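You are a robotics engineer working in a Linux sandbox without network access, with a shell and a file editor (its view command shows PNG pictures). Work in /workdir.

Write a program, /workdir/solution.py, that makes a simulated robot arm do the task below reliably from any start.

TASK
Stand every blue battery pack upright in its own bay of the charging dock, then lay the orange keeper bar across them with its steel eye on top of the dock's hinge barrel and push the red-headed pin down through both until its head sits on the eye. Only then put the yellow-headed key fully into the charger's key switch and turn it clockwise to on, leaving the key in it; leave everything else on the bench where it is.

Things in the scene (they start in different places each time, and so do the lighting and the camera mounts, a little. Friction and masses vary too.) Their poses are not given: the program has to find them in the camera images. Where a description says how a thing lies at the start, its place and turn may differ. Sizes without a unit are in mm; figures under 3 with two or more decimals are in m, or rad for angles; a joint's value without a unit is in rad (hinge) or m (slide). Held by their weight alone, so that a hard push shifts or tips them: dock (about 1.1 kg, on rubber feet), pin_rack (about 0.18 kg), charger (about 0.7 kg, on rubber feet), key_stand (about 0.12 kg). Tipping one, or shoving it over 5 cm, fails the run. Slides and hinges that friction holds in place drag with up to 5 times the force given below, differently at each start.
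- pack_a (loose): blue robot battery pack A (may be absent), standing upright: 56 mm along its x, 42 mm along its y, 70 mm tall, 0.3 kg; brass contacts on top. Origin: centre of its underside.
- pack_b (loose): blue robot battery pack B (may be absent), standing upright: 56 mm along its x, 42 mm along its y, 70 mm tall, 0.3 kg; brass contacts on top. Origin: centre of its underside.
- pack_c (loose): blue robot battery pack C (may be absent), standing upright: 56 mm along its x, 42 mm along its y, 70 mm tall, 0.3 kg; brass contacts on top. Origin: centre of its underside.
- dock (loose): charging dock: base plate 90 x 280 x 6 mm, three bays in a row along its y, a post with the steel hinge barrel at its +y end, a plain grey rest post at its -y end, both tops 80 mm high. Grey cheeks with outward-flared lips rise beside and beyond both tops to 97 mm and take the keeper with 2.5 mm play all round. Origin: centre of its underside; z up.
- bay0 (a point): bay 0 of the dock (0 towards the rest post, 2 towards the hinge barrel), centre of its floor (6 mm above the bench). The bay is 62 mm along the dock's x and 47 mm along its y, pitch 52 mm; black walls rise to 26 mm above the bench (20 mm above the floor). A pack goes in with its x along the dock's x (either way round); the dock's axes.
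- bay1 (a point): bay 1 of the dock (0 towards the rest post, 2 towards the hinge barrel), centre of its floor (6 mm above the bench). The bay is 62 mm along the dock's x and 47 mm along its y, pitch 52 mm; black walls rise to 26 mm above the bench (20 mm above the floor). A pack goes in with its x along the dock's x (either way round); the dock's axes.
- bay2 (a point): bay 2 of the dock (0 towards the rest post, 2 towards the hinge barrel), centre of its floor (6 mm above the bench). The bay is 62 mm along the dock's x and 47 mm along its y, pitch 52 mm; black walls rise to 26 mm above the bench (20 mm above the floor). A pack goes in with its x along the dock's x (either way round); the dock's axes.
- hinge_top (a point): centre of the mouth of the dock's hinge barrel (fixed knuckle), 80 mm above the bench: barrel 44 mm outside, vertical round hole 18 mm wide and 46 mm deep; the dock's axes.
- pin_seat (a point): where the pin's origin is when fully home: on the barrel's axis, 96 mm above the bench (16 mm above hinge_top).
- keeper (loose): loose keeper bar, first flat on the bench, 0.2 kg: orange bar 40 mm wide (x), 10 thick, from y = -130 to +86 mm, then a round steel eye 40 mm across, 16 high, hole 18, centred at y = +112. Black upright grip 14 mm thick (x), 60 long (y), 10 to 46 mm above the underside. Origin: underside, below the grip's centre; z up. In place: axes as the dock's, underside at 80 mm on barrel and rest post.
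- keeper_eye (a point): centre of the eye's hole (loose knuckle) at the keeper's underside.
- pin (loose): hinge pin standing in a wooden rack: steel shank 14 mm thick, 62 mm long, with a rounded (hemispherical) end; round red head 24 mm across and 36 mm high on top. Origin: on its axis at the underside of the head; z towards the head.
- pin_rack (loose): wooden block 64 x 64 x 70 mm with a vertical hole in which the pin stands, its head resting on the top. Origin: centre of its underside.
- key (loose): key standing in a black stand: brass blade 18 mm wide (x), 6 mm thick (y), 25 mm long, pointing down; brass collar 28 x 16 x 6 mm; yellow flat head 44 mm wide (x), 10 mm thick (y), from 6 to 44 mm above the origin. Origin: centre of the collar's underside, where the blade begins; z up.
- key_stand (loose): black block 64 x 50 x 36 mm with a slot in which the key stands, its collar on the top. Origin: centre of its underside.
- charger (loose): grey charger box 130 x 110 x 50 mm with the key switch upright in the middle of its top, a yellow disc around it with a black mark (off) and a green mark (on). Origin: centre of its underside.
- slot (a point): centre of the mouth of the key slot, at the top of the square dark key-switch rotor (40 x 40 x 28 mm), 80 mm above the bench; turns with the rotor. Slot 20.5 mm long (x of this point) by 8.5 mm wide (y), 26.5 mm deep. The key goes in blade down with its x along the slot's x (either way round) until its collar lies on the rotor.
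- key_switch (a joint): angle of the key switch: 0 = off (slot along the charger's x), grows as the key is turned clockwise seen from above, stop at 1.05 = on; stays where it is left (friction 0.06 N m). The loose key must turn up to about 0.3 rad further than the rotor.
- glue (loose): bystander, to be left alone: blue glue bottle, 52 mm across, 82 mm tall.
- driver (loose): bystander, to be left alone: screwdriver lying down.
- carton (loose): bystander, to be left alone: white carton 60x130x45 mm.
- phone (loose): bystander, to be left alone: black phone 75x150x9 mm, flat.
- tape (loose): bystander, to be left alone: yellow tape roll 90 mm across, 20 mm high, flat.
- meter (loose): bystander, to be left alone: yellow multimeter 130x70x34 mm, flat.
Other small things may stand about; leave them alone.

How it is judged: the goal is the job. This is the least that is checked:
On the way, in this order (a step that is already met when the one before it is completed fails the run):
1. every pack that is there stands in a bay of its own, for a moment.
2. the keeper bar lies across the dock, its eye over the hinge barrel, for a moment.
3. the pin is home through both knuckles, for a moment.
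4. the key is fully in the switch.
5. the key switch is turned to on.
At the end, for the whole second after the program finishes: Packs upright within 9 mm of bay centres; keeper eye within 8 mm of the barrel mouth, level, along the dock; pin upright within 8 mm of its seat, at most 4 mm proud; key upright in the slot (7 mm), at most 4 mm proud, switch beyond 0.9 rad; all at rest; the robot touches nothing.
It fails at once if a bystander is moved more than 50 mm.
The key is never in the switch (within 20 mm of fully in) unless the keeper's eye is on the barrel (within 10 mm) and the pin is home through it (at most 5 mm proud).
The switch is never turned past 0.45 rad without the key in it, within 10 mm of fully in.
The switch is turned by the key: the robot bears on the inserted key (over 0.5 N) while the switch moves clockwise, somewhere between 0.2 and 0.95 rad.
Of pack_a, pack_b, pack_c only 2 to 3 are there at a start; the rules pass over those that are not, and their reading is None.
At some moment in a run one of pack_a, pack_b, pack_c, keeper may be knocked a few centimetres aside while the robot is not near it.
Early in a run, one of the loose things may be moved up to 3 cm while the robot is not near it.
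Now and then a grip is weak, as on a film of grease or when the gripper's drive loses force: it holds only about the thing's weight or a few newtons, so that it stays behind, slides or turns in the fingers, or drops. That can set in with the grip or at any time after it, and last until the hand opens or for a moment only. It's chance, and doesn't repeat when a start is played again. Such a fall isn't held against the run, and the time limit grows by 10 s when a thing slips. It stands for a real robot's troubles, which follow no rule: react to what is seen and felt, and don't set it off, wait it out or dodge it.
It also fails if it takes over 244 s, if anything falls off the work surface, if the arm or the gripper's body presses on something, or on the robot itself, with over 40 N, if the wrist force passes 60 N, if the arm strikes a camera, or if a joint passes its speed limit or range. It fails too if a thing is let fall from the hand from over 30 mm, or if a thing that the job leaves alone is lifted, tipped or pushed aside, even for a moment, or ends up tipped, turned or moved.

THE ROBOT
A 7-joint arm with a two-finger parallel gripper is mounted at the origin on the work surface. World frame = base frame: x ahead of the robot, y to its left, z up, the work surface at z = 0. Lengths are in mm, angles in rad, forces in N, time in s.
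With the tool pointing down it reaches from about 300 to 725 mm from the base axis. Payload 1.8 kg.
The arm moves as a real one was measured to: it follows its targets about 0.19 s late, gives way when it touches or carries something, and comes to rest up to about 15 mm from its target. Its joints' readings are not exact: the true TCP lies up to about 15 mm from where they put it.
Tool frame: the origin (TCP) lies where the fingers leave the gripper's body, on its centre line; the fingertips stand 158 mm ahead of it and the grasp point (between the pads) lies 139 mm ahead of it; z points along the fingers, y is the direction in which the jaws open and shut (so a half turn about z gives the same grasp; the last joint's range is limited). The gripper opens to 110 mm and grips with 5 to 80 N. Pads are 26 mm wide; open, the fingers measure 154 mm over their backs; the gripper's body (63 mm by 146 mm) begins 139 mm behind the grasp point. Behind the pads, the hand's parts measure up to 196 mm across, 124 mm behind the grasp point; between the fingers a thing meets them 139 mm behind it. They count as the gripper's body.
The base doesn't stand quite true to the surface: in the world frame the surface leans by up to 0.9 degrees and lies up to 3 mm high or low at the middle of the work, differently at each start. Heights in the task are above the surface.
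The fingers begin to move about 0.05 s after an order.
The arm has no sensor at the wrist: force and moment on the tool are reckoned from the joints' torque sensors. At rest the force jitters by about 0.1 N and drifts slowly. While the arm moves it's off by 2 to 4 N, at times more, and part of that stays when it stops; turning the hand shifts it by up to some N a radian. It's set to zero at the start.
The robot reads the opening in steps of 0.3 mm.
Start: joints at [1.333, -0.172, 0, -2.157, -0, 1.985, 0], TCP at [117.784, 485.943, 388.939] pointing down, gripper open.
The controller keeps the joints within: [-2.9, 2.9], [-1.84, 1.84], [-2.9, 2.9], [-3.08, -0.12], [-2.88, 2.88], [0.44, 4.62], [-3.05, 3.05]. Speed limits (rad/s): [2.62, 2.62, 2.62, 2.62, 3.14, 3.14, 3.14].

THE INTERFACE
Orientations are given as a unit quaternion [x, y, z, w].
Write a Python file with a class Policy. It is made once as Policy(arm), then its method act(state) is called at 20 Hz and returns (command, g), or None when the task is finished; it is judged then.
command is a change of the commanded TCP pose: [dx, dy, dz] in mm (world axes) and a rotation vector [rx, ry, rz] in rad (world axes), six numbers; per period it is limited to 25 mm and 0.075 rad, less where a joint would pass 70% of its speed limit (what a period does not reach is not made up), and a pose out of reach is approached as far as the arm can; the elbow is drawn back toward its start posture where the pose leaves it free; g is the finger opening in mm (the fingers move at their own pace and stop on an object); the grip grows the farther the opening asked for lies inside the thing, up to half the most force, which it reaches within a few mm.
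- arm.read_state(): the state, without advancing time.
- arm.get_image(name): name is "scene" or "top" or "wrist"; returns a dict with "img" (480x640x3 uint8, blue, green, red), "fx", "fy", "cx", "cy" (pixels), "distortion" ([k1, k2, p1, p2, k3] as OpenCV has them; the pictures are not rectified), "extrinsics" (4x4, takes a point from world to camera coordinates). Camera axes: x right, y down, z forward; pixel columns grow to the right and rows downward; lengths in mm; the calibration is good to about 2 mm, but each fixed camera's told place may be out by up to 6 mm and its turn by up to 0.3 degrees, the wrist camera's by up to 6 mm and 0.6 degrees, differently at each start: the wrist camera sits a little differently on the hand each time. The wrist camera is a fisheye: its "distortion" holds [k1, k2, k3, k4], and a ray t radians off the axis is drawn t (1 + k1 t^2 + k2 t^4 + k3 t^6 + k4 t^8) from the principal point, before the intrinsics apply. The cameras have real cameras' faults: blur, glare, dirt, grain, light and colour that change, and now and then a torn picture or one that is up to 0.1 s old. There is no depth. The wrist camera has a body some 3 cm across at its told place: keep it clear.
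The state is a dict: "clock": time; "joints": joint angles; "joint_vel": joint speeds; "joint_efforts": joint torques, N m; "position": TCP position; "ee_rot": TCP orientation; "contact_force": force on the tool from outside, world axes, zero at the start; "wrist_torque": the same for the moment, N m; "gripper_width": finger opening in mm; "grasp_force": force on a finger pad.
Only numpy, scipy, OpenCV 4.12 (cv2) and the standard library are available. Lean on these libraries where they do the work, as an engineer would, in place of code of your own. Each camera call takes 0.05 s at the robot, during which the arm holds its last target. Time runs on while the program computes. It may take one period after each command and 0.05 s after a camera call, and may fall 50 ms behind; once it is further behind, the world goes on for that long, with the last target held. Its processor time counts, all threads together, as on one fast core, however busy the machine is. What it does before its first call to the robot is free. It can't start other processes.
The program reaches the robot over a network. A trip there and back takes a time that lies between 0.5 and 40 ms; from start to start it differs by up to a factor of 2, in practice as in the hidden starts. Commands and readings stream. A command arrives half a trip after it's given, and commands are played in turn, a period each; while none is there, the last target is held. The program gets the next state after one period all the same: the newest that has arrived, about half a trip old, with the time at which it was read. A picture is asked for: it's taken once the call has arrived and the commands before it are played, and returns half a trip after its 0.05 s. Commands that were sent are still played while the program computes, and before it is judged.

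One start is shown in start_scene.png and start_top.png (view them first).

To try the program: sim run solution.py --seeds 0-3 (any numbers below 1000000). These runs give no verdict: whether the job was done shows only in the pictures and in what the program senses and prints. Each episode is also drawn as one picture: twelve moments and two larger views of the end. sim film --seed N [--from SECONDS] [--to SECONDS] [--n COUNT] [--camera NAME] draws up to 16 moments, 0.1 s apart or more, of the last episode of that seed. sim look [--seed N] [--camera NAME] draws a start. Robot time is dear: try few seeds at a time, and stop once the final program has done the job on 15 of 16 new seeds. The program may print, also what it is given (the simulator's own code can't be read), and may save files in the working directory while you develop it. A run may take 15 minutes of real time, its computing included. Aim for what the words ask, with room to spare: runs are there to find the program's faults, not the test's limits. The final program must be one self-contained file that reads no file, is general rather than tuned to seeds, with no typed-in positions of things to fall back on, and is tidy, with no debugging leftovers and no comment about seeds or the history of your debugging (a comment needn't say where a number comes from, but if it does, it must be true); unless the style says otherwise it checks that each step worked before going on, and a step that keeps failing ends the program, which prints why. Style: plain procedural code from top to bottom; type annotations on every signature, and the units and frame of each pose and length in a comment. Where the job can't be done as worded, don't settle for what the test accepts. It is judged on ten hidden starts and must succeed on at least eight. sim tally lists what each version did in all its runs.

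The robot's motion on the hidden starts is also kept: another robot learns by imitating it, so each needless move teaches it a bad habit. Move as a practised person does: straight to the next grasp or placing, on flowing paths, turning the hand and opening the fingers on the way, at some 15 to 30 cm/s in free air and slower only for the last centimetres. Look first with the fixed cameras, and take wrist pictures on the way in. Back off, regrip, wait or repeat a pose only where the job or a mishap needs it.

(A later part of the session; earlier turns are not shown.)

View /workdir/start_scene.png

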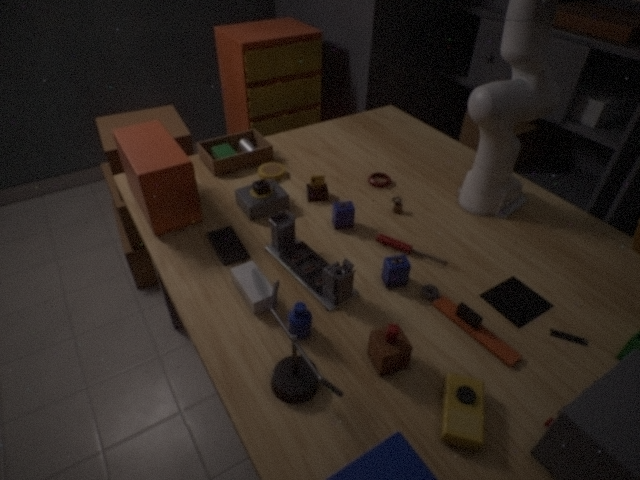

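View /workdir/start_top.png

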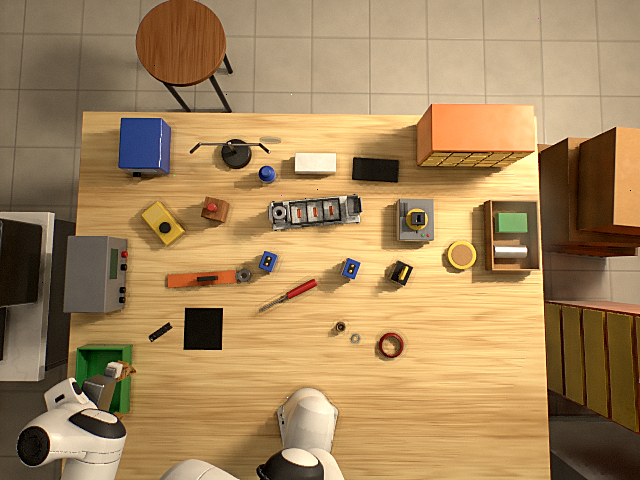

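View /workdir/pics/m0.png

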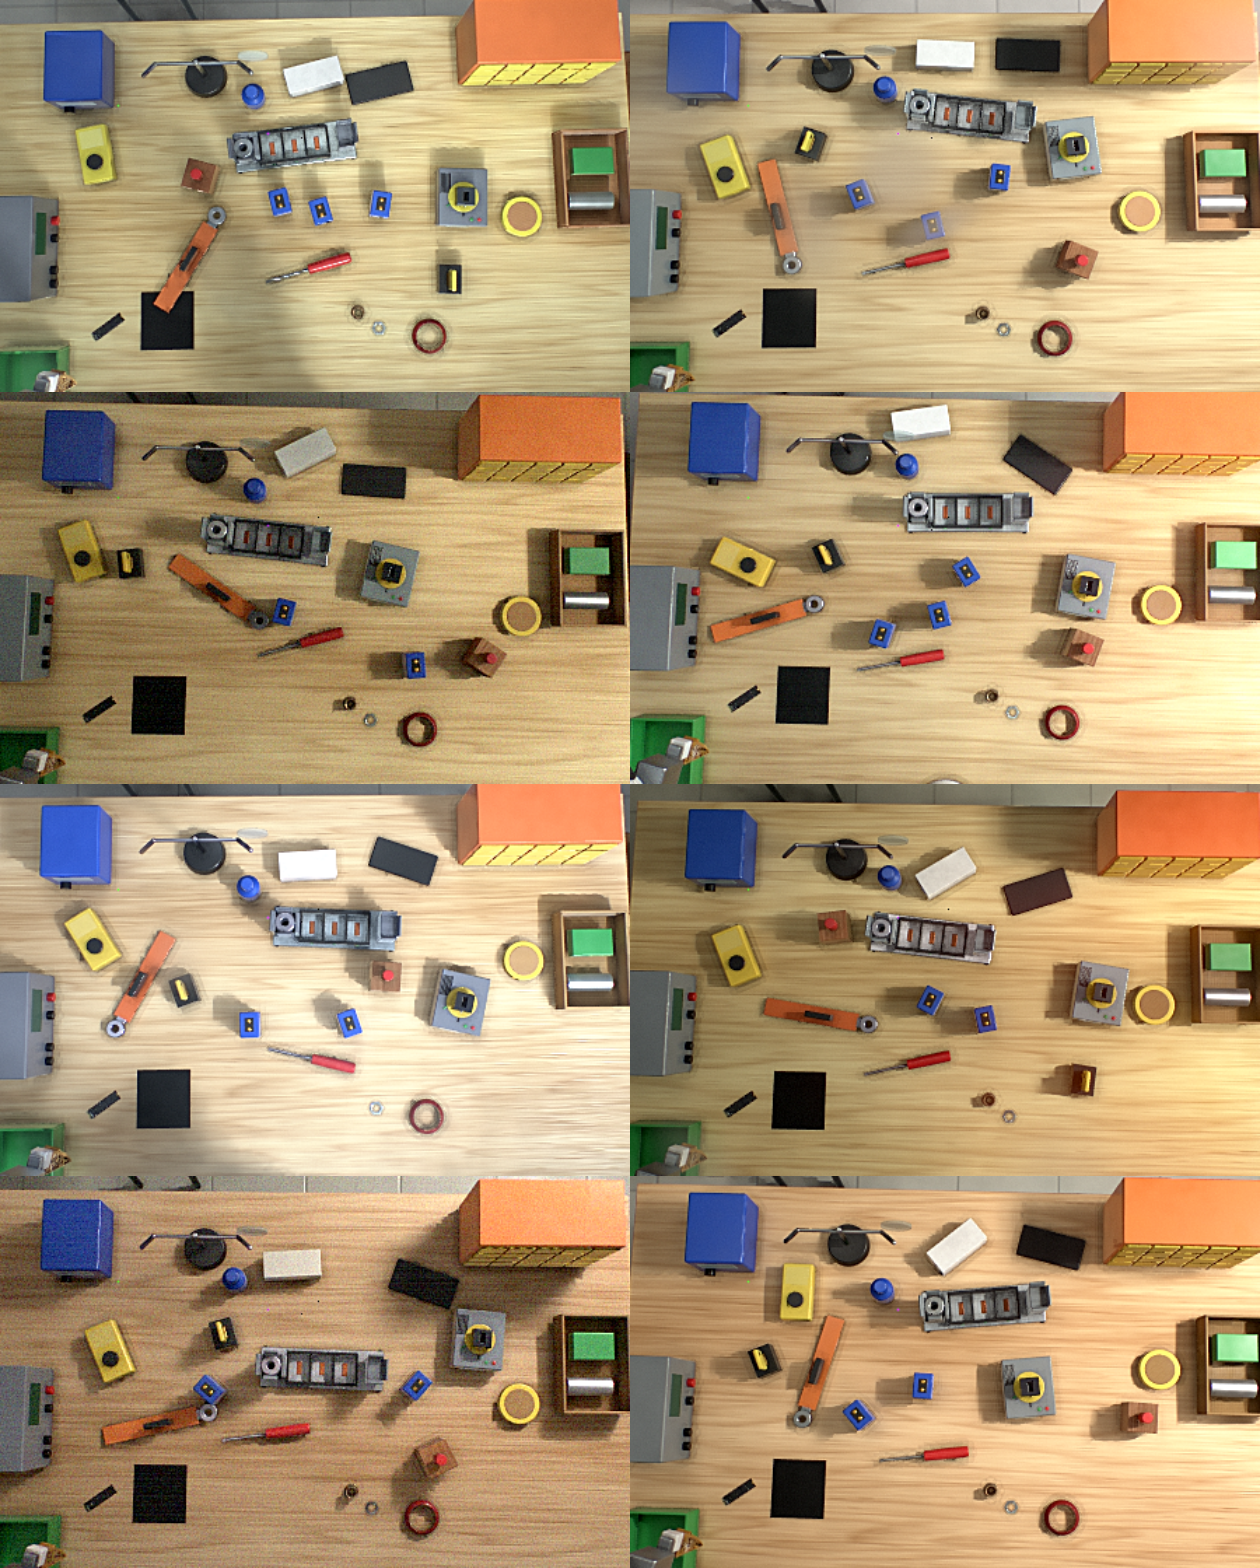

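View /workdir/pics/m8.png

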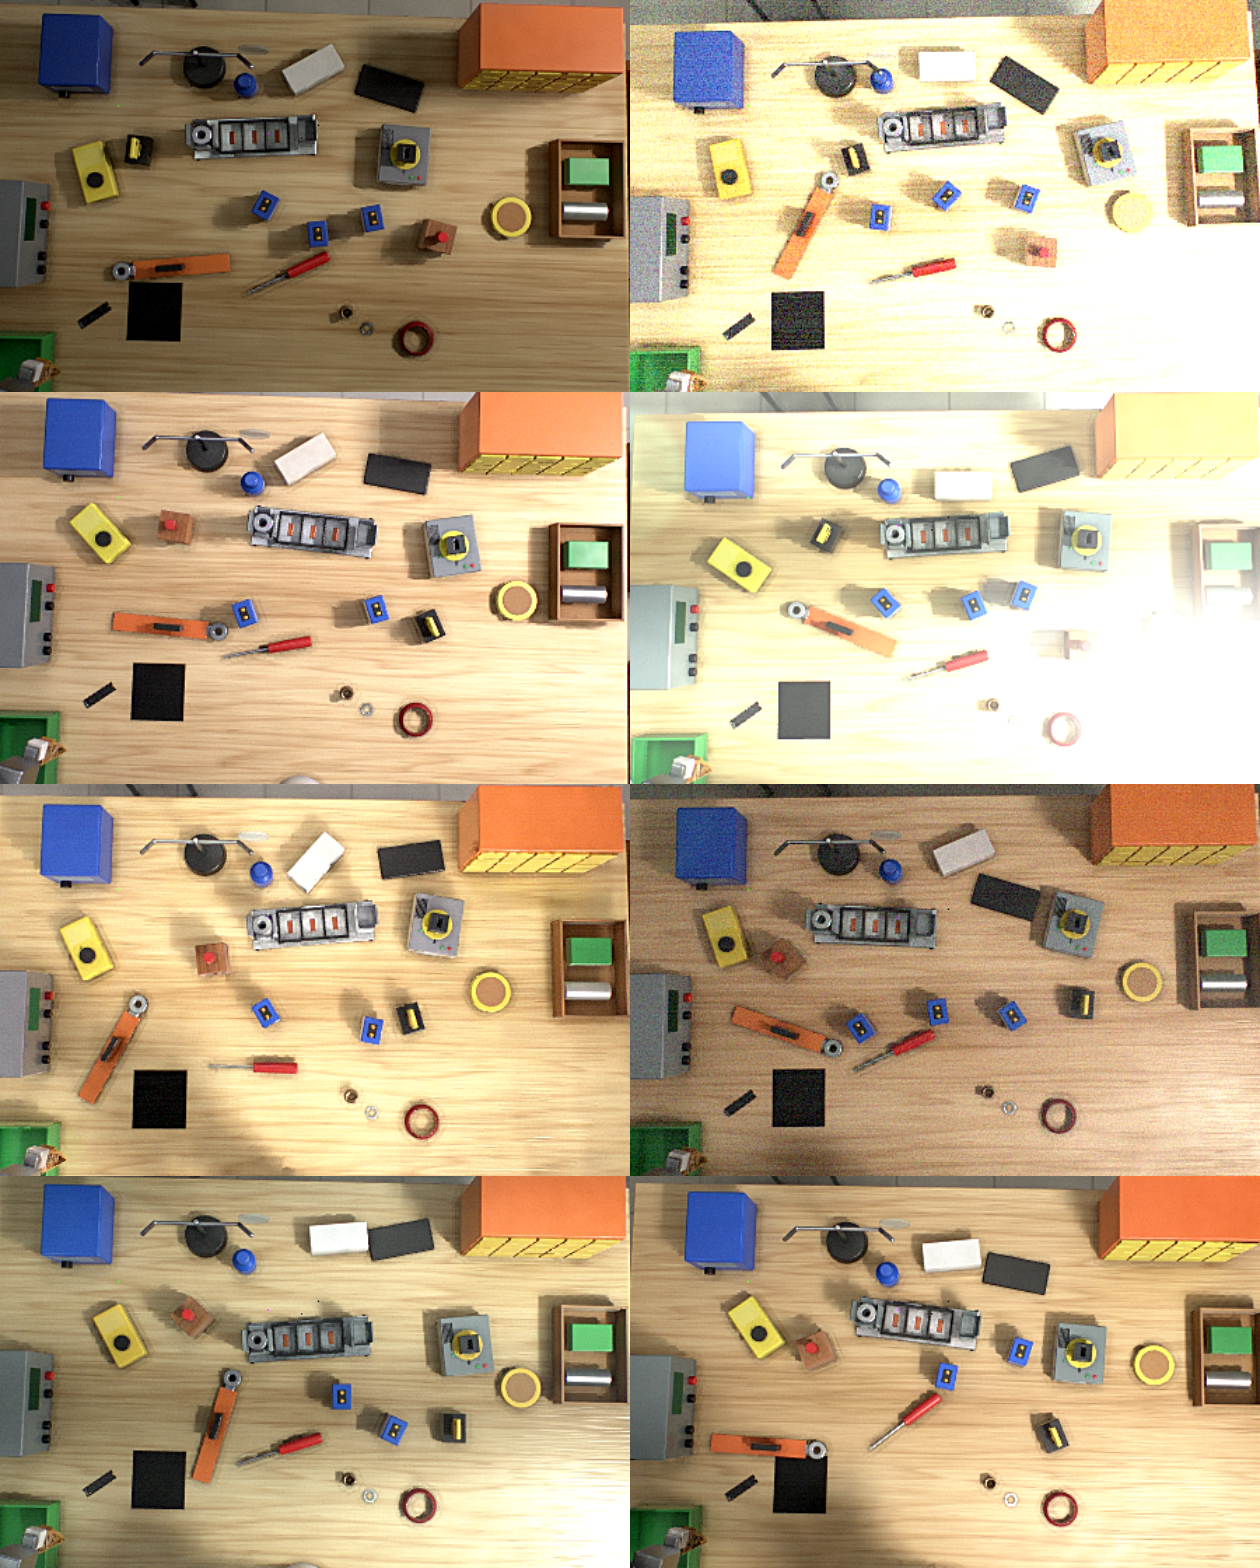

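```bash
cd /workdir; cat > dev/survey.py <<'E'
import numpy as np, pickle
from scipy.spatial.transform import Rotation as R
def down(yaw): return R.from_euler('z',yaw)*R.from_euler('x',np.pi)
class Policy:
    def __init__(s, arm):
        s.arm=arm; s.g=s.run(); s.log=[]; s.pics=[]
    def act(s, st):
        s.st=st
        try: c=next(s.g)
        except StopIteration:
            pickle.dump((s.log,s.pics),open('/workdir/data/survey.pkl','wb')); return None
        s.log.append((st,s.p.copy(),s.yaw,c[1])); return c
    def move(s,p,yaw,g,T,hold=1.0):
        p0=s.p.copy(); y0=s.yaw; n=int(T*20)
        for i in range(1,n+1):
            u=i/n; u=u**3*(10-15*u+6*u*u)
            q=p0+(np.array(p)-p0)*u; y=y0+(yaw-y0)*u
            c=np.r_[q-s.p,0,0,y-s.yaw]; s.p=q; s.yaw=y
            yield c,g
        for i in range(int(hold*20)): yield np.zeros(6),g
    def snap(s,tag):
        s.pics.append((tag,s.arm.read_state(),s.arm.get_image('wrist'),s.arm.read_state()))
    def run(s):
        top=s.arm.get_image('top'); s.pics.append(('top',s.st,top,s.st))
        def px(u,v,z):
            C=np.linalg.inv(top['extrinsics']); d=C[:3,:3]@[(u-top['cx'])/top['fx'],(v-top['cy'])/top['fy'],1]
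            return (C[:3,3]+d*(z-C[2,3])/d[2])[:2]
        s.p=s.st['position'].copy(); s.yaw=1.333
        yield from s.move(s.p,s.yaw,110,0.2,0.2); s.snap('start')
        for name,xy,yaw,zs in [('keeper',px(226,283,40),1.57,(270,)),('pin',px(233,224,100),1.57,(320,270)),('barrel',px(264,205,80),1.57,(330,270)),('dock',px(300,203,20),1.57,(280,)),('dock2',px(300,203,20),0,(280,)),('rest',px(333,198,80),0,(270,)),('rest2',px(333,198,80),1.57,(270,)),('pack',px(361,245,70),1.57,(250,)),('charger',px(421,241,80),1.57,(320,255)),('charger2',px(421,241,80),0.3,(260,)),('key',px(412,299,70),0.3,(255,)),('key2',px(412,299,70),1.57,(255,))]:
            for z in zs:
                d=np.linalg.norm(np.r_[xy,z]-s.p)
                yield from s.move(np.r_[xy,z],yaw,110 if name!='key2' else 30,max(0.8,d/170,abs(yaw-s.yaw)/0.7),0.7)
                s.snap(name+str(z))
        for g in (0,14,56,80):
            yield from s.move(s.p,s.yaw,g,0.5,0.5); s.snap('g%d'%g)
        for k in range(4):
            yield from s.move(s.p+[2,0,0],s.yaw,80,0.1,0.5)
        for k in range(8):
            yield from s.move(s.p+[-2,2,0],s.yaw,80,0.1,0.5)
E
sim run dev/survey.py --seeds 1; cat > dev/a.py <<'E'
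import pickle,cv2,numpy as np
from scipy.spatial.transform import Rotation as R
np.set_printoptions(precision=2,suppress=True,linewidth=170)
log,pics=pickle.load(open('data/survey.pkl','rb'))
for i,(st,p,y,g) in enumerate(log):
    if i%4==0 or 8<i<30:
        e=(R.from_quat(st['ee_rot'])*(R.from_euler('z',y)*R.from_euler('x',np.pi)).inv()).as_rotvec()
        print('%.2f'%st['clock'],p,st['position']-p,np.degrees(e),st['contact_force'],'%.1f'%st['gripper_width'])
for t,s,im,s2 in pics: cv2.imwrite('pics/s_%s.png'%t,im['img']); print(t,s['clock'],s2['clock'])
E
python3 dev/a.py
```

```text
seed 1: ran (43.97 s)
  peaks (forces smoothed over 0.04 s; joint_speed as a share of its limit): {'wrist_N': 7.79, 'joint_speed': 0.42}
seed 1 drawn, picture: /workdir/pics/film_17_1.png
1 run
0.00 [117.8  486.   388.79] [0. 0. 0.] [-0.02  0.    0.  ] [0. 0. 0.] 110.4
0.26 [117.8  486.   388.79] [ 0. -0.  0.] [-0.02  0.    0.  ] [-0.11  0.09 -0.01] 110.2
0.46 [117.83 485.97 388.77] [-0.04  0.03  0.01] [-0.02  0.   -0.  ] [-0.14 -0.06 -0.1 ] 109.9
0.57 [118.07 485.79 388.67] [-0.27  0.21  0.12] [-0.02  0.   -0.01] [ 0.01 -0.01  0.13] 109.9
0.62 [118.67 485.32 388.4 ] [-0.87  0.68  0.39] [-0.02  0.   -0.04] [ 0.14  0.12 -0.06] 109.9
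0.68 [119.8  484.45 387.9 ] [-2.    1.55  0.89] [-0.02  0.   -0.1 ] [-0.1   0.05 -0.04] 109.9
0.72 [121.55 483.09 387.12] [-3.76  2.91  1.67] [-0.02  0.   -0.19] [-0.01  0.   -0.18] 109.9
0.78 [124.04 481.17 386.02] [-6.24  4.83  2.77] [-0.02  0.   -0.32] [-0.02  0.06 -0.11] 109.9
0.82 [127.32 478.63 384.57] [-9.49  7.35  4.18] [-0.02  0.01 -0.49] [-0.14  0.16  0.14] 109.9
0.88 [131.44 475.43 382.74] [-13.41  10.38   5.82] [-0.04  0.01 -0.72] [-0.57  0.39  0.32] 109.9
0.93 [136.44 471.57 380.53] [-17.81  13.82   7.57] [-0.1   0.03 -1.05] [-0.87  1.16  0.71] 109.9
0.97 [142.31 467.03 377.93] [-22.48  17.56   9.3 ] [-0.19  0.07 -1.45] [-1.42  1.55  0.96] 109.9
1.02 [149.04 461.81 374.95] [-27.21  21.5   10.98] [-0.34  0.13 -1.81] [-1.94  1.48  1.51] 109.9
1.07 [156.62 455.95 371.6 ] [-31.81  25.53  12.54] [-0.55  0.22 -2.14] [-1.74  1.53  1.39] 109.9
1.12 [164.99 449.47 367.89] [-36.12  29.61  13.98] [-0.77  0.34 -2.44] [-0.81  1.62  0.94] 109.9
1.18 [174.1  442.41 363.85] [-40.04  33.74  15.34] [-0.94  0.46 -2.73] [-1.09  2.36  1.29] 109.9
1.23 [183.89 434.83 359.52] [-43.52  37.74  16.63] [-1.05  0.58 -3.01] [-1.53  2.11  2.06] 109.9
1.27 [194.28 426.79 354.92] [-46.5   41.41  17.89] [-1.13  0.66 -3.27] [-1.03  2.39  1.28] 109.9
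1.32 [205.17 418.36 350.1 ] [-48.99  44.64  19.11] [-1.19  0.72 -3.52] [-1.08  2.42  2.11] 109.9
1.38 [216.49 409.6  345.09] [-51.01  47.36  20.26] [-1.23  0.75 -3.74] [-1.34  1.87  2.02] 109.9
1.43 [228.12 400.59 339.93] [-52.61  49.55  21.33] [-1.26  0.77 -3.93] [-0.83  2.19  1.26] 109.9
1.48 [239.97 391.42 334.69] [-53.78  51.19  22.29] [-1.28  0.78 -4.11] [-0.67  1.95  1.25] 109.9
1.52 [251.93 382.16 329.39] [-54.54  52.26  23.08] [-1.28  0.79 -4.25] [-0.25  1.83  1.07] 109.9
1.57 [263.89 372.9  324.1 ] [-54.89  52.77  23.68] [-1.27  0.79 -4.37] [0.11 2.52 0.55] 109.9
1.73 [298.69 345.96 308.69] [-53.56  51.1   24.05] [-1.18  0.84 -4.54] [-0.01  1.74  0.49] 109.9
1.93 [338.88 314.85 290.9 ] [-47.43  41.65  22.29] [-0.8   0.91 -4.31] [0.65 1.49 1.01] 109.9
2.12 [367.43 292.75 278.25] [-37.17  27.32  19.29] [-0.21  0.95 -3.65] [ 0.25  0.62 -0.21] 109.9
2.33 [382.31 281.23 271.66] [-22.49  13.09  12.17] [-0.14  0.74 -2.62] [-0.06  2.   -0.23] 109.9
2.52 [386.04 278.34 270.02] [-9.96  1.06  3.21] [-0.46  0.53 -1.58] [-0.14  2.69 -0.48] 109.9
2.73 [386.07 278.32 270.  ] [-4.26 -4.57 -1.17] [-0.66  0.45 -1.04] [-0.27  2.82 -0.83] 109.9
2.92 [386.07 278.32 270.  ] [-4.17 -4.39 -1.12] [-0.74  0.32 -0.8 ] [-0.67  3.02 -0.68] 109.9
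3.12 [386.07 278.32 270.  ] [-4.54 -3.79 -0.74] [-0.84  0.2  -0.68] [-0.58  2.92 -0.67] 109.9
3.33 [386.23 278.29 270.04] [-4.41 -4.08 -0.46] [-0.92  0.09 -0.64] [-0.62  2.96 -0.63] 109.9
3.59 [400.62 275.64 274.05] [-18.51  -1.78  -4.27] [-0.98  0.02 -0.61] [-0.65  3.43 -0.94] 109.9
3.79 [445.91 267.32 286.66] [-56.59   4.96 -14.4 ] [-0.71 -0.22 -0.54] [-2.36  3.64 -2.35] 109.9
3.99 [505.79 256.32 303.34] [-83.12   9.44 -19.5 ] [ 0.05 -1.06 -0.58] [-2.38  2.01 -0.81] 109.9
4.19 [551.09 247.99 315.95] [-73.12   4.31 -13.33] [ 0.33 -1.39 -0.85] [ 0.07  1.   -0.56] 109.9
4.39 [565.47 245.35 319.96] [-34.86  -4.79  -3.05] [ 0.16 -1.49 -1.03] [-0.42  1.52 -0.74] 109.9
4.59 [565.63 245.32 320.  ] [-7.23 -7.93 -0.91] [-0.37 -1.3  -1.  ] [ 0.37  0.72 -0.51] 109.9
4.79 [565.63 245.32 320.  ] [-2.36 -3.81 -3.57] [-0.61 -0.97 -0.72] [0.31 0.81 0.25] 109.9
4.99 [565.63 245.32 320.  ] [-2.67 -1.49 -3.46] [-0.46 -0.8  -0.52] [ 0.72 -0.21  0.37] 109.9
5.19 [565.63 245.32 319.89] [-2.23 -1.63 -3.09] [-0.28 -0.72 -0.55] [0.74 0.04 0.69] 109.9
5.46 [565.63 245.32 311.  ] [-2.13 -1.59  5.54] [-0.09 -0.62 -0.56] [0.82 0.07 0.81] 109.9
5.66 [565.63 245.32 289.2 ] [-2.36 -1.25 24.71] [-0.08 -0.34 -0.52] [0.37 0.87 2.18] 109.9
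5.86 [565.63 245.32 272.44] [-1.91 -1.1  26.62] [-0.41  0.33 -0.52] [0.52 0.45 2.18] 109.9
6.06 [565.63 245.32 270.  ] [-1.06 -0.88  6.75] [-0.68  0.64 -0.51] [0.84 1.37 0.84] 109.9
6.26 [565.63 245.32 270.  ] [-0.58 -0.57 -2.45] [-0.7   0.83 -0.5 ] [-0.32  1.74  0.61] 109.9
6.46 [565.63 245.32 270.  ] [-0.24 -0.34 -2.52] [-0.52  0.8  -0.5 ] [-0.93  1.48  0.91] 109.9
6.66 [565.63 245.32 270.  ] [-0.22 -0.16 -2.67] [-0.38  0.85 -0.5 ] [-0.28  1.43  0.65] 109.9
6.92 [568.49 240.8  272.93] [-3.14  4.59 -5.78] [-0.21  0.92 -0.5 ] [0.17 1.45 0.63] 109.9
7.12 [588.12 209.75 293.04] [-21.77  33.65 -25.81] [-0.14  0.93 -0.7 ] [-0.98  2.57  0.19] 109.9
7.33 [613.65 169.37 319.2 ] [-32.84  54.7  -42.18] [ 0.19  0.18 -0.89] [-1.43  3.54 -0.96] 109.9
7.53 [624.06 152.9  329.87] [-16.95  27.3  -25.89] [ 0.23 -0.35 -1.13] [-0.19  1.71  0.26] 109.9
7.72 [624.19 152.7  330.  ] [-1.23 -3.87 -4.34] [ 0.26 -0.73 -1.36] [2.51 0.45 0.74] 109.9
7.92 [624.19 152.7  330.  ] [-0.65 -4.18 -1.46] [ 0.31 -0.6  -1.12] [1.98 0.25 0.26] 109.9
8.12 [624.19 152.7  330.  ] [-1.95  0.39 -2.13] [ 0.4  -0.47 -0.69] [ 2.8  -0.18  1.32] 109.9
8.32 [624.19 152.7  329.87] [-2.11  1.03 -2.13] [ 0.48 -0.44 -0.64] [ 2.73 -0.11  1.53] 109.9
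8.59 [624.19 152.7  319.2 ] [-1.98  0.52  8.37] [ 0.6  -0.39 -0.68] [ 2.46 -0.02  1.69] 109.9
8.79 [624.19 152.7  293.04] [-2.08  0.68 30.54] [ 0.59 -0.03 -0.67] [2.16 1.51 2.95] 109.9
8.99 [624.19 152.7  272.93] [-1.6   0.68 31.25] [ 0.41  0.61 -0.69] [1.08 1.93 1.64] 109.9
9.19 [624.19 152.7  270.  ] [-1.06  0.67  6.96] [ 0.25  0.98 -0.72] [1.62 0.64 1.35] 109.9
9.39 [624.19 152.7  270.  ] [-0.69  0.91 -3.56] [ 0.24  1.16 -0.72] [0.98 1.77 0.9 ] 109.9
9.59 [624.19 152.7  270.  ] [-0.25  1.05 -3.43] [ 0.33  1.05 -0.7 ] [0.81 1.5  1.28] 109.9
9.79 [624.19 152.7  270.  ] [-0.16  0.99 -3.46] [ 0.36  1.04 -0.65] [0.75 1.49 1.36] 109.9
10.06 [624.74 147.37 270.49] [-0.7   6.28 -4.02] [ 0.37  1.05 -0.58] [0.58 1.48 1.27] 109.9
10.26 [628.53 110.72 273.84] [-3.92 40.6  -7.39] [ 0.33  1.04 -0.73] [0.64 3.06 0.58] 109.9
10.46 [633.46  63.06 278.2 ] [ -3.62  65.02 -11.14] [ 0.31  0.96 -0.95] [1.53 4.7  0.47] 109.9
10.66 [635.47  43.62 279.98] [ 3.09 32.77 -9.06] [ 0.14  0.55 -1.19] [ 1.77  1.48 -0.38] 109.9
10.86 [635.49  43.38 280.  ] [ 6.69 -3.13 -5.57] [ 0.06  0.22 -1.41] [2.56 1.15 0.37] 109.9
11.06 [635.49  43.38 280.  ] [ 6.77 -3.7  -5.04] [ 0.15  0.18 -1.17] [ 2.62  1.66 -0.35] 109.9
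11.26 [635.49  43.38 280.  ] [ 6.51  0.16 -5.13] [ 0.27  0.2  -0.84] [ 2.37  0.25 -0.48] 109.9
11.46 [635.49  43.38 280.  ] [ 6.47  0.69 -5.15] [ 0.28  0.2  -0.78] [ 2.38 -0.07 -0.42] 109.9
11.72 [635.49  43.38 280.  ] [ 6.43  1.32 -5.17] [0.31 0.2  0.36] [ 2.46 -0.26 -0.66] 109.9
11.93 [635.49  43.38 280.  ] [ 6.45  1.04 -5.18] [0.35 0.19 4.69] [ 2.44 -0.14 -0.77] 109.9
12.12 [635.49  43.38 280.  ] [ 6.5   0.22 -5.19] [ 0.36  0.18 10.29] [ 2.2  -0.23 -0.39] 109.9
12.32 [635.49  43.38 280.  ] [ 6.5   0.22 -5.18] [ 0.37  0.16 15.43] [ 1.16 -0.35  0.31] 109.9
12.53 [635.49  43.38 280.  ] [ 6.56 -0.61 -5.13] [ 0.3   0.15 19.08] [-0.29  0.65  1.48] 109.9
12.72 [635.49  43.38 280.  ] [ 6.61 -1.99 -4.93] [-0.06  0.18 20.51] [-1.81  1.18  1.07] 109.9
12.93 [635.49  43.38 280.  ] [ 6.49 -2.25 -4.73] [-0.47  0.21 19.45] [-1.81  1.13 -0.27] 109.9
13.12 [635.49  43.38 280.  ] [ 6.33 -2.17 -4.56] [-0.65  0.2  16.04] [-2.77  0.64  0.01] 109.9
13.32 [635.49  43.38 280.  ] [ 6.23 -2.24 -4.44] [-0.71  0.16 11.08] [-3.12  1.87  0.23] 109.9
13.53 [635.49  43.38 280.  ] [ 6.18 -2.29 -4.42] [-0.74  0.13  5.9 ] [-3.23  2.21  0.81] 109.9
13.72 [635.49  43.38 280.  ] [ 6.16 -2.29 -4.45] [-0.74  0.11  2.31] [-3.85  2.52  0.01] 109.9
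13.93 [635.49  43.38 280.  ] [ 6.16 -2.29 -4.46] [-0.74  0.1   1.16] [-3.77  2.77 -0.61] 109.9
14.12 [635.49  43.38 280.  ] [ 6.13 -1.98 -4.49] [-0.73  0.11  0.9 ] [-3.76  2.54 -0.3 ] 109.9
14.32 [635.49  43.38 280.  ] [ 6.05 -1.06 -4.71] [-0.58  0.13  0.83] [-3.81  1.88 -0.16] 109.9
14.59 [635.79  38.29 279.51] [ 5.72  4.18 -4.55] [-0.35  0.18  0.75] [-3.98  1.65 -0.29] 109.9
14.79 [637.82   3.33 276.16] [ 3.78 36.96 -1.36] [-0.24  0.2   0.54] [-4.08  3.01 -0.2 ] 109.9
14.99 [640.48 -42.13 271.8 ] [ 1.47 59.76  2.04] [-0.23  0.32 -0.53] [-4.27  3.42  0.07] 109.9
15.19 [641.56 -60.67 270.02] [-0.61 29.96  2.82] [-0.29  0.46 -0.96] [-4.02  1.15 -0.05] 109.9
15.39 [641.57 -60.9  270.  ] [-3.34 -3.68  0.8 ] [-0.32  0.66 -1.22] [-4.29  0.22 -0.47] 109.9
15.59 [641.57 -60.9  270.  ] [-3.49 -4.17 -0.16] [-0.24  0.74 -0.99] [-4.47  0.02 -0.62] 109.9
15.79 [641.57 -60.9  270.  ] [-3.02  0.76 -0.35] [-0.08  0.74 -0.56] [-5.06 -0.21 -0.67] 109.9
15.99 [641.57 -60.9  270.  ] [-2.98  1.36 -0.47] [ 0.03  0.74 -0.53] [-5.54 -0.45 -0.85] 109.9
16.26 [641.57 -60.9  270.  ] [-3.05  0.79 -0.65] [ 0.18  0.74 -1.69] [-5.73 -0.44 -0.48] 109.9
16.46 [641.57 -60.9  270.  ] [-2.99  1.56 -0.81] [ 0.32  0.76 -5.68] [-5.62 -0.63 -0.45] 109.9
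16.66 [641.57 -60.9  270.  ] [-2.96  2.29 -1.06] [  0.42   0.8  -10.94] [-5.67 -0.09  0.31] 109.9
16.86 [641.57 -60.9  270.  ] [-3.02  2.23 -1.37] [  0.38   0.86 -15.96] [-4.75 -0.02  0.3 ] 109.9
17.06 [641.57 -60.9  270.  ] [-3.03  2.11 -1.6 ] [  0.35   0.89 -19.53] [-3.76 -1.17  0.82] 109.9
17.26 [641.57 -60.9  270.  ] [-3.04  2.04 -1.69] [  0.35   0.9  -20.87] [-2.8  -0.4   0.67] 109.9
17.46 [641.57 -60.9  270.  ] [-3.04  1.94 -1.58] [  0.38   0.89 -19.7 ] [-0.69 -0.44  0.48] 109.9
17.66 [641.57 -60.9  270.  ] [-3.01  1.84 -1.32] [  0.43   0.85 -16.24] [-0.77 -0.06 -0.44] 109.9
17.86 [641.57 -60.9  270.  ] [-2.98  1.78 -1.04] [  0.49   0.8  -11.28] [0.89 1.7  0.62] 109.9
18.06 [641.57 -60.9  270.  ] [-2.96  1.74 -0.88] [ 0.55  0.76 -6.11] [ 0.52  1.14 -0.23] 109.9
18.26 [641.57 -60.9  270.  ] [-2.96  1.75 -0.86] [ 0.59  0.74 -2.55] [1.11 0.11 0.3 ] 109.9
18.46 [641.57 -60.9  270.  ] [-2.96  1.75 -0.86] [ 0.59  0.73 -1.43] [ 0.53 -0.05  0.64] 109.9
18.66 [641.57 -60.9  270.  ] [-2.95  1.75 -0.86] [ 0.6   0.73 -1.18] [0.7  0.12 0.52] 109.9
18.86 [641.57 -60.9  270.  ] [-2.96  1.75 -0.86] [ 0.6   0.73 -1.1 ] [ 0.73 -0.06  0.48] 109.9
19.12 [637.08 -63.45 269.39] [ 1.47  3.68 -0.27] [ 0.58  0.73 -1.07] [0.62 0.   0.3 ] 109.9
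19.32 [602.81 -82.91 264.71] [35.35 21.22  3.96] [ 0.5   0.77 -1.01] [1.55 1.33 0.95] 109.9
19.52 [ 546.94 -114.65  257.09] [78.06 39.27  3.  ] [ 0.05  0.96 -0.76] [ 3.6   1.54 -0.39] 109.9
19.73 [ 504.71 -138.64  251.33] [80.7  34.39  0.69] [ 0.14  0.83 -0.22] [4.19 7.19 1.44] 109.9
19.93 [ 494.99 -144.16  250.  ] [47.54 13.8   4.21] [-0.1  -0.31 -0.22] [6.   4.12 1.84] 110.2
20.12 [ 494.99 -144.16  250.  ] [19.95 -0.04  4.51] [-0.28 -0.53 -0.53] [5.57 2.86 1.14] 110.2
20.32 [ 494.99 -144.16  250.  ] [15.49  0.37  4.2 ] [-0.38 -0.87 -0.58] [6.17 1.22 1.33] 110.2
20.52 [ 494.99 -144.16  250.  ] [15.49  0.37  4.13] [-0.38 -0.9  -0.58] [5.95 1.32 1.63] 110.2
20.79 [ 495.04 -145.21  250.4 ] [15.44  1.43  3.72] [-0.38 -0.9  -0.58] [5.87 1.33 1.76] 110.2
20.99 [ 495.93 -165.3   258.07] [14.49 21.3  -3.9 ] [-0.39 -0.91 -0.6 ] [6.21 2.37 1.23] 110.2
21.19 [ 498.07 -213.67  276.54] [ 10.33  61.82 -21.22] [-0.44 -0.96 -0.39] [ 3.76  4.   -0.76] 110.2
21.39 [ 500.66 -272.05  298.82] [ -3.17  77.36 -34.28] [-0.4  -0.24 -0.73] [ 0.49  3.54 -0.91] 109.9
21.59 [ 502.53 -314.3   314.95] [-10.17  58.74 -22.88] [-0.84 -0.53 -0.99] [ 2.36  1.58 -0.05] 109.9
21.79 [ 503.12 -327.39  319.95] [-11.22  22.6   -6.22] [-1.27 -0.55 -1.04] [2.22 1.96 0.1 ] 109.9
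21.99 [ 503.12 -327.53  320.  ] [-7.67  1.65 -0.64] [-1.25 -0.3  -0.94] [-0.13  1.42 -0.4 ] 109.9
22.19 [ 503.12 -327.53  320.  ] [-4.02  0.28 -2.94] [-1.14  0.01 -0.75] [ 0.01  1.5  -0.01] 109.9
22.39 [ 503.12 -327.53  320.  ] [-2.65  1.66 -3.57] [-1.06  0.08 -0.56] [0.26 0.87 0.43] 109.9
22.59 [ 503.12 -327.53  319.86] [-2.46  1.61 -3.06] [-1.01  0.04 -0.56] [-0.03  0.91  0.44] 109.9
22.86 [ 503.12 -327.53  308.3 ] [-2.57  1.38  8.47] [-0.94  0.01 -0.59] [0.15 1.08 0.56] 109.9
23.06 [ 503.12 -327.53  279.96] [-2.58  1.59 32.72] [-0.71  0.32 -0.57] [0.18 2.04 2.44] 109.9
23.26 [ 503.12 -327.53  258.17] [-1.63  0.97 34.11] [-0.43  0.89 -0.54] [1.84 1.51 1.95] 109.9
23.46 [ 503.12 -327.53  255.  ] [-1.16  0.54  7.95] [-0.28  1.33 -0.5 ] [1.7  1.62 0.29] 109.9
23.66 [ 503.12 -327.53  255.  ] [-0.72  0.17 -3.74] [-0.16  1.51 -0.49] [1.62 1.95 0.43] 109.9
23.86 [ 503.12 -327.53  255.  ] [-0.32 -0.11 -3.62] [-0.18  1.36 -0.5 ] [1.27 2.13 0.81] 109.9
24.06 [ 503.12 -327.53  255.  ] [-0.21 -0.08 -3.63] [-0.13  1.31 -0.5 ] [1.26 2.05 0.29] 109.9
24.32 [ 503.12 -327.53  255.03] [-0.15  0.02 -3.7 ] [-0.07  1.27 -0.13] [1.12 2.16 0.63] 109.9
24.52 [ 503.12 -327.53  255.27] [-0.21 -0.09 -3.96] [0.   1.25 3.4 ] [1.26 2.11 0.33] 109.9
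24.73 [ 503.12 -327.53  255.85] [-0.79 -0.97 -4.55] [ 0.08  1.25 10.16] [1.24 2.38 0.62] 109.9
24.93 [ 503.12 -327.53  256.73] [-0.79 -0.97 -5.43] [ 0.17  1.22 16.18] [1.17 1.49 0.21] 109.9
25.12 [ 503.12 -327.53  257.76] [-0.97 -1.25 -6.43] [ 0.31  1.12 19.74] [1.04 1.35 0.58] 109.9
25.32 [ 503.12 -327.53  258.74] [-1.49 -2.09 -7.26] [ 0.31  1.1  19.81] [-0.02  1.2   0.73] 109.9
25.52 [ 503.12 -327.53  259.48] [-1.28 -1.86 -7.69] [ 0.23  1.11 16.42] [-1.36  0.38 -0.39] 109.9
25.73 [ 503.12 -327.53  259.89] [-1.02 -1.63 -7.41] [ 0.1   1.09 10.66] [-1.36  0.76 -0.37] 109.9
25.93 [ 503.12 -327.53  260.  ] [-0.95 -1.69 -6.91] [-0.01  1.06  4.79] [-2.86  1.52 -0.75] 109.9
26.12 [ 503.12 -327.53  260.  ] [-0.93 -1.71 -6.7 ] [-0.05  1.04  1.8 ] [-2.92  0.3  -1.07] 109.9
26.32 [ 503.12 -327.53  260.  ] [-0.93 -1.7  -6.69] [-0.06  1.03  1.11] [-2.73  0.58 -1.14] 109.9
26.52 [ 503.12 -327.53  260.  ] [-0.93 -1.7  -6.69] [-0.06  1.04  0.96] [-2.97  0.51 -1.25] 109.9
26.73 [ 502.94 -327.49  259.99] [-0.5  -1.35 -6.7 ] [-0.04  1.02  0.91] [-2.98  0.14 -1.08] 109.9
26.99 [ 487.04 -324.56  259.54] [15.67 -3.86 -6.26] [0.04 0.97 0.89] [-3.06 -0.04 -1.05] 109.9
27.19 [ 438.38 -315.59  258.16] [ 59.65 -13.69  -4.8 ] [0.18 1.01 0.56] [-0.61 -0.78 -0.67] 109.9
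27.39 [ 377.3  -304.32  256.43] [ 90.   -21.96  -6.1 ] [ 0.72  1.16 -0.66] [-1.15  0.8  -1.2 ] 109.9
27.59 [ 336.09 -296.72  255.25] [ 74.14 -23.11  -6.19] [ 1.18  1.47 -1.22] [-2.66 -0.4   0.02] 109.9
27.79 [ 327.13 -295.07  255.  ] [ 28.84 -14.78  -4.44] [ 1.38  1.46 -1.43] [-3.7   0.61  1.03] 109.9
27.99 [ 327.13 -295.07  255.  ] [ 5.78 -4.14 -2.45] [ 1.33  0.95 -1.33] [-3.12  1.02 -0.52] 109.9
28.19 [ 327.13 -295.07  255.  ] [ 3.32 -0.49 -1.96] [ 1.19  0.64 -1.18] [-2.   -0.08 -0.48] 109.9
28.39 [ 327.13 -295.07  255.  ] [ 3.81  0.06 -2.17] [ 1.11  0.63 -1.08] [-1.92 -0.57 -0.48] 109.9
28.67 [ 327.13 -295.07  255.  ] [ 3.64 -0.2  -2.08] [ 1.02  0.67 -1.18] [-2.14 -0.34 -0.74] 109.9
28.87 [ 327.13 -295.07  255.  ] [ 3.56 -0.32 -2.04] [ 0.97  0.72 -3.51] [-1.97 -0.08 -0.88] 50.9
29.07 [ 327.13 -295.07  255.  ] [ 3.58 -0.28 -2.02] [ 0.91  0.78 -8.9 ] [-1.33  0.72 -0.71] 30.2
29.27 [ 327.13 -295.07  255.  ] [ 3.59 -0.26 -2.03] [  0.87   0.83 -14.94] [-1.57  0.38 -0.89] 29.9
29.47 [ 327.13 -295.07  255.  ] [ 3.58 -0.26 -2.03] [  0.84   0.86 -19.24] [-1.41  0.04 -0.19] 29.9
29.67 [ 327.13 -295.07  255.  ] [ 3.31 -0.57 -2.05] [  0.85   0.86 -20.32] [ 0.23 -0.25  0.05] 29.9
29.87 [ 327.13 -295.07  255.  ] [ 2.84 -1.06 -2.15] [  0.92   0.82 -17.8 ] [ 0.53 -0.47 -0.37] 29.9
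30.07 [ 327.13 -295.07  255.  ] [ 2.84 -1.04 -2.24] [  0.98   0.77 -12.46] [-0.23  0.05  0.39] 29.9
30.27 [ 327.13 -295.07  255.  ] [ 2.92 -0.94 -2.28] [ 1.03  0.72 -6.34] [ 1.36  1.8  -0.62] 29.9
30.47 [ 327.13 -295.07  255.  ] [ 2.91 -0.94 -2.29] [ 1.05  0.68 -2.46] [ 1.96  2.7  -0.53] 29.9
30.67 [ 327.13 -295.07  255.  ] [ 2.9  -0.92 -2.31] [ 1.06  0.67 -1.44] [ 1.96  2.83 -0.55] 29.9
30.87 [ 327.13 -295.07  255.  ] [ 2.91 -0.89 -2.32] [ 1.06  0.67 -1.21] [ 1.97  2.7  -0.49] 29.9
31.07 [ 327.13 -295.07  255.  ] [ 3.4  -0.34 -2.3 ] [ 1.04  0.69 -1.09] [ 1.87  2.63 -0.55] 29.9
31.33 [ 327.13 -295.07  255.  ] [ 3.5  -0.19 -2.27] [ 0.98  0.74 -1.03] [ 1.65  2.46 -0.79] 11.2
31.53 [ 327.13 -295.07  255.  ] [ 3.32 -0.37 -2.24] [ 0.93  0.78 -1.01] [ 1.61  2.38 -0.57] 0.5
31.73 [ 327.13 -295.07  255.  ] [ 3.22 -0.45 -2.21] [ 0.88  0.82 -0.98] [ 1.36  2.56 -0.56] 0.5
31.93 [ 327.13 -295.07  255.  ] [ 3.13 -0.52 -2.2 ] [ 0.83  0.86 -0.95] [ 1.48  2.74 -0.57] 0.5
32.13 [ 327.13 -295.07  255.  ] [ 3.04 -0.6  -2.17] [ 0.79  0.89 -0.93] [ 1.42  2.72 -0.62] 0.5
32.40 [ 327.13 -295.07  255.  ] [ 2.93 -0.69 -2.16] [ 0.74  0.93 -0.9 ] [ 1.36  2.79 -0.59] 10.9
32.60 [ 327.13 -295.07  255.  ] [ 2.87 -0.74 -2.14] [ 0.71  0.96 -0.88] [ 1.21  2.79 -0.6 ] 13.9
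32.80 [ 327.13 -295.07  255.  ] [ 2.81 -0.8  -2.13] [ 0.67  0.99 -0.86] [ 1.16  2.92 -0.38] 13.9
33.00 [ 327.13 -295.07  255.  ] [ 2.73 -0.86 -2.12] [ 0.64  1.02 -0.84] [ 1.14  2.8  -0.32] 13.9
33.20 [ 327.13 -295.07  255.  ] [ 2.67 -0.92 -2.11] [ 0.61  1.04 -0.82] [ 1.09  2.75 -0.24] 13.9
33.47 [ 327.13 -295.07  255.  ] [ 2.6  -0.99 -2.1 ] [ 0.57  1.07 -0.8 ] [ 1.04  2.85 -0.28] 34.0
33.67 [ 327.13 -295.07  255.  ] [ 2.56 -1.02 -2.1 ] [ 0.55  1.09 -0.79] [ 0.98  2.78 -0.54] 55.8
33.87 [ 327.13 -295.07  255.  ] [ 2.52 -1.06 -2.09] [ 0.53  1.11 -0.77] [ 0.96  2.87 -0.58] 56.0
34.07 [ 327.13 -295.07  255.  ] [ 2.47 -1.11 -2.08] [ 0.5   1.13 -0.76] [ 1.08  2.66 -0.4 ] 56.0
34.27 [ 327.13 -295.07  255.  ] [ 2.43 -1.15 -2.08] [ 0.48  1.15 -0.75] [ 1.08  2.81 -0.4 ] 56.0
34.53 [ 327.13 -295.07  255.  ] [ 2.38 -1.19 -2.08] [ 0.46  1.17 -0.73] [ 1.06  2.7  -0.28] 72.6
34.73 [ 327.13 -295.07  255.  ] [ 2.35 -1.22 -2.07] [ 0.44  1.18 -0.72] [ 1.06  2.73 -0.25] 80.0
34.93 [ 327.13 -295.07  255.  ] [ 2.32 -1.25 -2.07] [ 0.43  1.19 -0.71] [ 1.07  2.57 -0.27] 80.0
35.13 [ 327.13 -295.07  255.  ] [ 2.29 -1.28 -2.07] [ 0.41  1.21 -0.7 ] [ 1.    2.79 -0.17] 80.0
35.33 [ 327.13 -295.07  255.  ] [ 2.26 -1.31 -2.06] [ 0.4   1.22 -0.69] [ 0.99  2.66 -0.09] 80.0
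35.60 [ 329.13 -295.07  255.  ] [ 0.26 -1.31 -2.06] [ 0.38  1.24 -0.68] [ 0.93  2.6  -0.03] 80.0
35.80 [ 329.13 -295.07  255.  ] [ 0.91 -0.61 -2.04] [ 0.35  1.25 -0.55] [0.36 2.54 0.21] 80.0
36.00 [ 329.13 -295.07  255.  ] [ 1.08 -0.43 -2.04] [ 0.34  1.26 -0.52] [0.33 2.37 0.22] 80.0
36.20 [ 331.13 -295.07  255.  ] [-0.98 -0.52 -2.03] [ 0.33  1.26 -0.53] [0.05 2.39 0.18] 80.0
36.40 [ 331.13 -295.07  255.  ] [-0.22  0.05 -1.94] [ 0.27  1.24 -0.4 ] [-0.12  2.19  0.31] 80.0
36.60 [ 331.13 -295.07  255.  ] [-0.03  0.23 -1.92] [ 0.26  1.24 -0.37] [-0.08  1.89  0.1 ] 80.0
36.80 [ 333.13 -295.07  255.  ] [-2.09  0.13 -1.91] [ 0.24  1.24 -0.38] [-0.26  1.85  0.19] 80.0
37.00 [ 333.13 -295.07  255.  ] [-1.35  0.69 -1.83] [ 0.19  1.22 -0.26] [-0.4   1.34  0.25] 80.0
37.20 [ 333.13 -295.07  255.  ] [-1.15  0.88 -1.82] [ 0.18  1.22 -0.22] [-0.18  1.33  0.29] 80.0
37.40 [ 335.13 -295.07  255.  ] [-3.19  0.8  -1.81] [ 0.17  1.22 -0.23] [-0.18  1.33  0.31] 80.0
37.60 [ 335.13 -295.07  255.  ] [-2.47  1.34 -1.72] [ 0.12  1.19 -0.12] [-0.33  1.35  0.29] 80.0
37.80 [ 335.13 -295.07  255.  ] [-2.27  1.53 -1.72] [ 0.11  1.19 -0.08] [-0.24  1.35  0.26] 80.0
38.00 [ 333.13 -293.07  255.  ] [-0.33 -0.54 -1.71] [ 0.11  1.19 -0.09] [-0.15  1.44  0.24] 80.0
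38.20 [ 333.13 -293.07  255.  ] [-0.26 -0.46 -1.71] [ 0.1   1.19 -0.08] [-0.1   1.39  0.17] 80.0
38.40 [ 333.13 -293.07  255.  ] [-0.23 -0.43 -1.71] [ 0.1   1.2  -0.07] [-0.04  1.18  0.07] 80.0
38.60 [ 331.13 -291.07  255.  ] [ 1.76 -2.44 -1.71] [ 0.09  1.2  -0.07] [-0.11  1.42  0.18] 80.0
38.80 [ 331.13 -291.07  255.  ] [ 1.7  -2.23 -1.9 ] [ 0.11  1.22 -0.05] [0.21 1.32 0.42] 80.0
39.00 [ 331.13 -291.07  255.  ] [ 1.65 -2.13 -2.  ] [ 0.11  1.23 -0.05] [0.36 1.36 0.45] 80.0
39.20 [ 329.13 -289.07  255.  ] [ 3.58 -4.1  -2.07] [ 0.12  1.24 -0.05] [0.23 1.19 0.45] 80.0
39.40 [ 329.13 -289.07  255.  ] [ 2.74 -3.2  -3.33] [ 0.23  1.38 -0.03] [0.83 1.07 0.53] 80.0
39.60 [ 329.13 -289.07  255.  ] [ 2.5  -2.92 -3.69] [ 0.26  1.42 -0.03] [0.81 0.88 0.82] 80.0
39.80 [ 327.13 -287.07  255.  ] [ 4.44 -4.89 -3.71] [ 0.27  1.42 -0.03] [0.91 1.15 0.78] 80.0
40.00 [ 327.13 -287.07  255.  ] [ 3.24 -3.65 -4.01] [ 0.31  1.46 -0.02] [0.74 1.04 0.45] 80.0
40.20 [ 327.13 -287.07  255.  ] [ 2.69 -3.08 -3.75] [ 0.29  1.44 -0.01] [0.91 0.83 0.52] 80.0
40.40 [ 325.13 -285.07  255.  ] [ 4.53 -4.97 -3.65] [ 0.29  1.43 -0.02] [0.89 0.64 0.53] 80.0
40.60 [ 325.13 -285.07  255.  ] [ 3.21 -3.64 -3.97] [ 0.33  1.47 -0.01] [1.32 0.92 0.55] 80.0
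40.80 [ 325.13 -285.07  255.  ] [ 2.63 -3.04 -3.68] [ 0.31  1.45 -0.  ] [1.42 0.94 0.28] 80.0
41.00 [ 323.13 -283.07  255.  ] [ 4.48 -4.93 -3.58] [ 0.3   1.44 -0.01] [1.74 0.92 0.29] 80.0
41.20 [ 323.13 -283.07  255.  ] [ 3.16 -3.6  -3.91] [0.35 1.48 0.01] [1.83 0.89 0.59] 80.0
41.40 [ 323.13 -283.07  255.  ] [ 2.57 -3.01 -3.63] [0.33 1.46 0.01] [1.49 1.04 0.51] 80.0
41.60 [ 321.13 -281.07  255.  ] [ 4.43 -4.89 -3.53] [0.32 1.45 0.01] [1.75 0.95 0.56] 80.0
41.80 [ 321.13 -281.07  255.  ] [ 3.1  -3.57 -3.86] [0.37 1.49 0.02] [1.42 0.57 1.24] 80.0
42.00 [ 321.13 -281.07  255.  ] [ 2.52 -2.98 -3.58] [0.35 1.46 0.03] [1.53 0.74 1.04] 80.0
42.20 [ 319.13 -279.07  255.  ] [ 4.38 -4.86 -3.48] [0.34 1.45 0.03] [1.57 0.67 0.96] 80.0
42.40 [ 319.13 -279.07  255.  ] [ 3.05 -3.54 -3.8 ] [0.38 1.49 0.04] [1.42 0.84 0.87] 80.0
42.60 [ 319.13 -279.07  255.  ] [ 2.46 -2.96 -3.53] [0.36 1.47 0.04] [1.34 1.04 0.49] 80.0
top 0.0 0.0
start 0.4583 0.525
keeper270 3.325 3.3917
pin320 5.1917 5.2583
pin270 6.7583 6.825
barrel330 8.325 8.3917
barrel270 9.8917 9.9583
dock280 11.4583 11.525
dock2280 14.425 14.4917
rest270 15.9917 16.0583
rest2270 18.9583 19.025
pack250 20.675 20.7417
charger320 22.5917 22.6583
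charger255 24.1583 24.225
charger2260 26.725 26.7917
key255 28.5417 28.6167
key2255 31.1167 31.1833
g0 32.1833 32.25
g14 33.25 33.3167
g56 34.3167 34.3833
g80 35.3833 35.45
```

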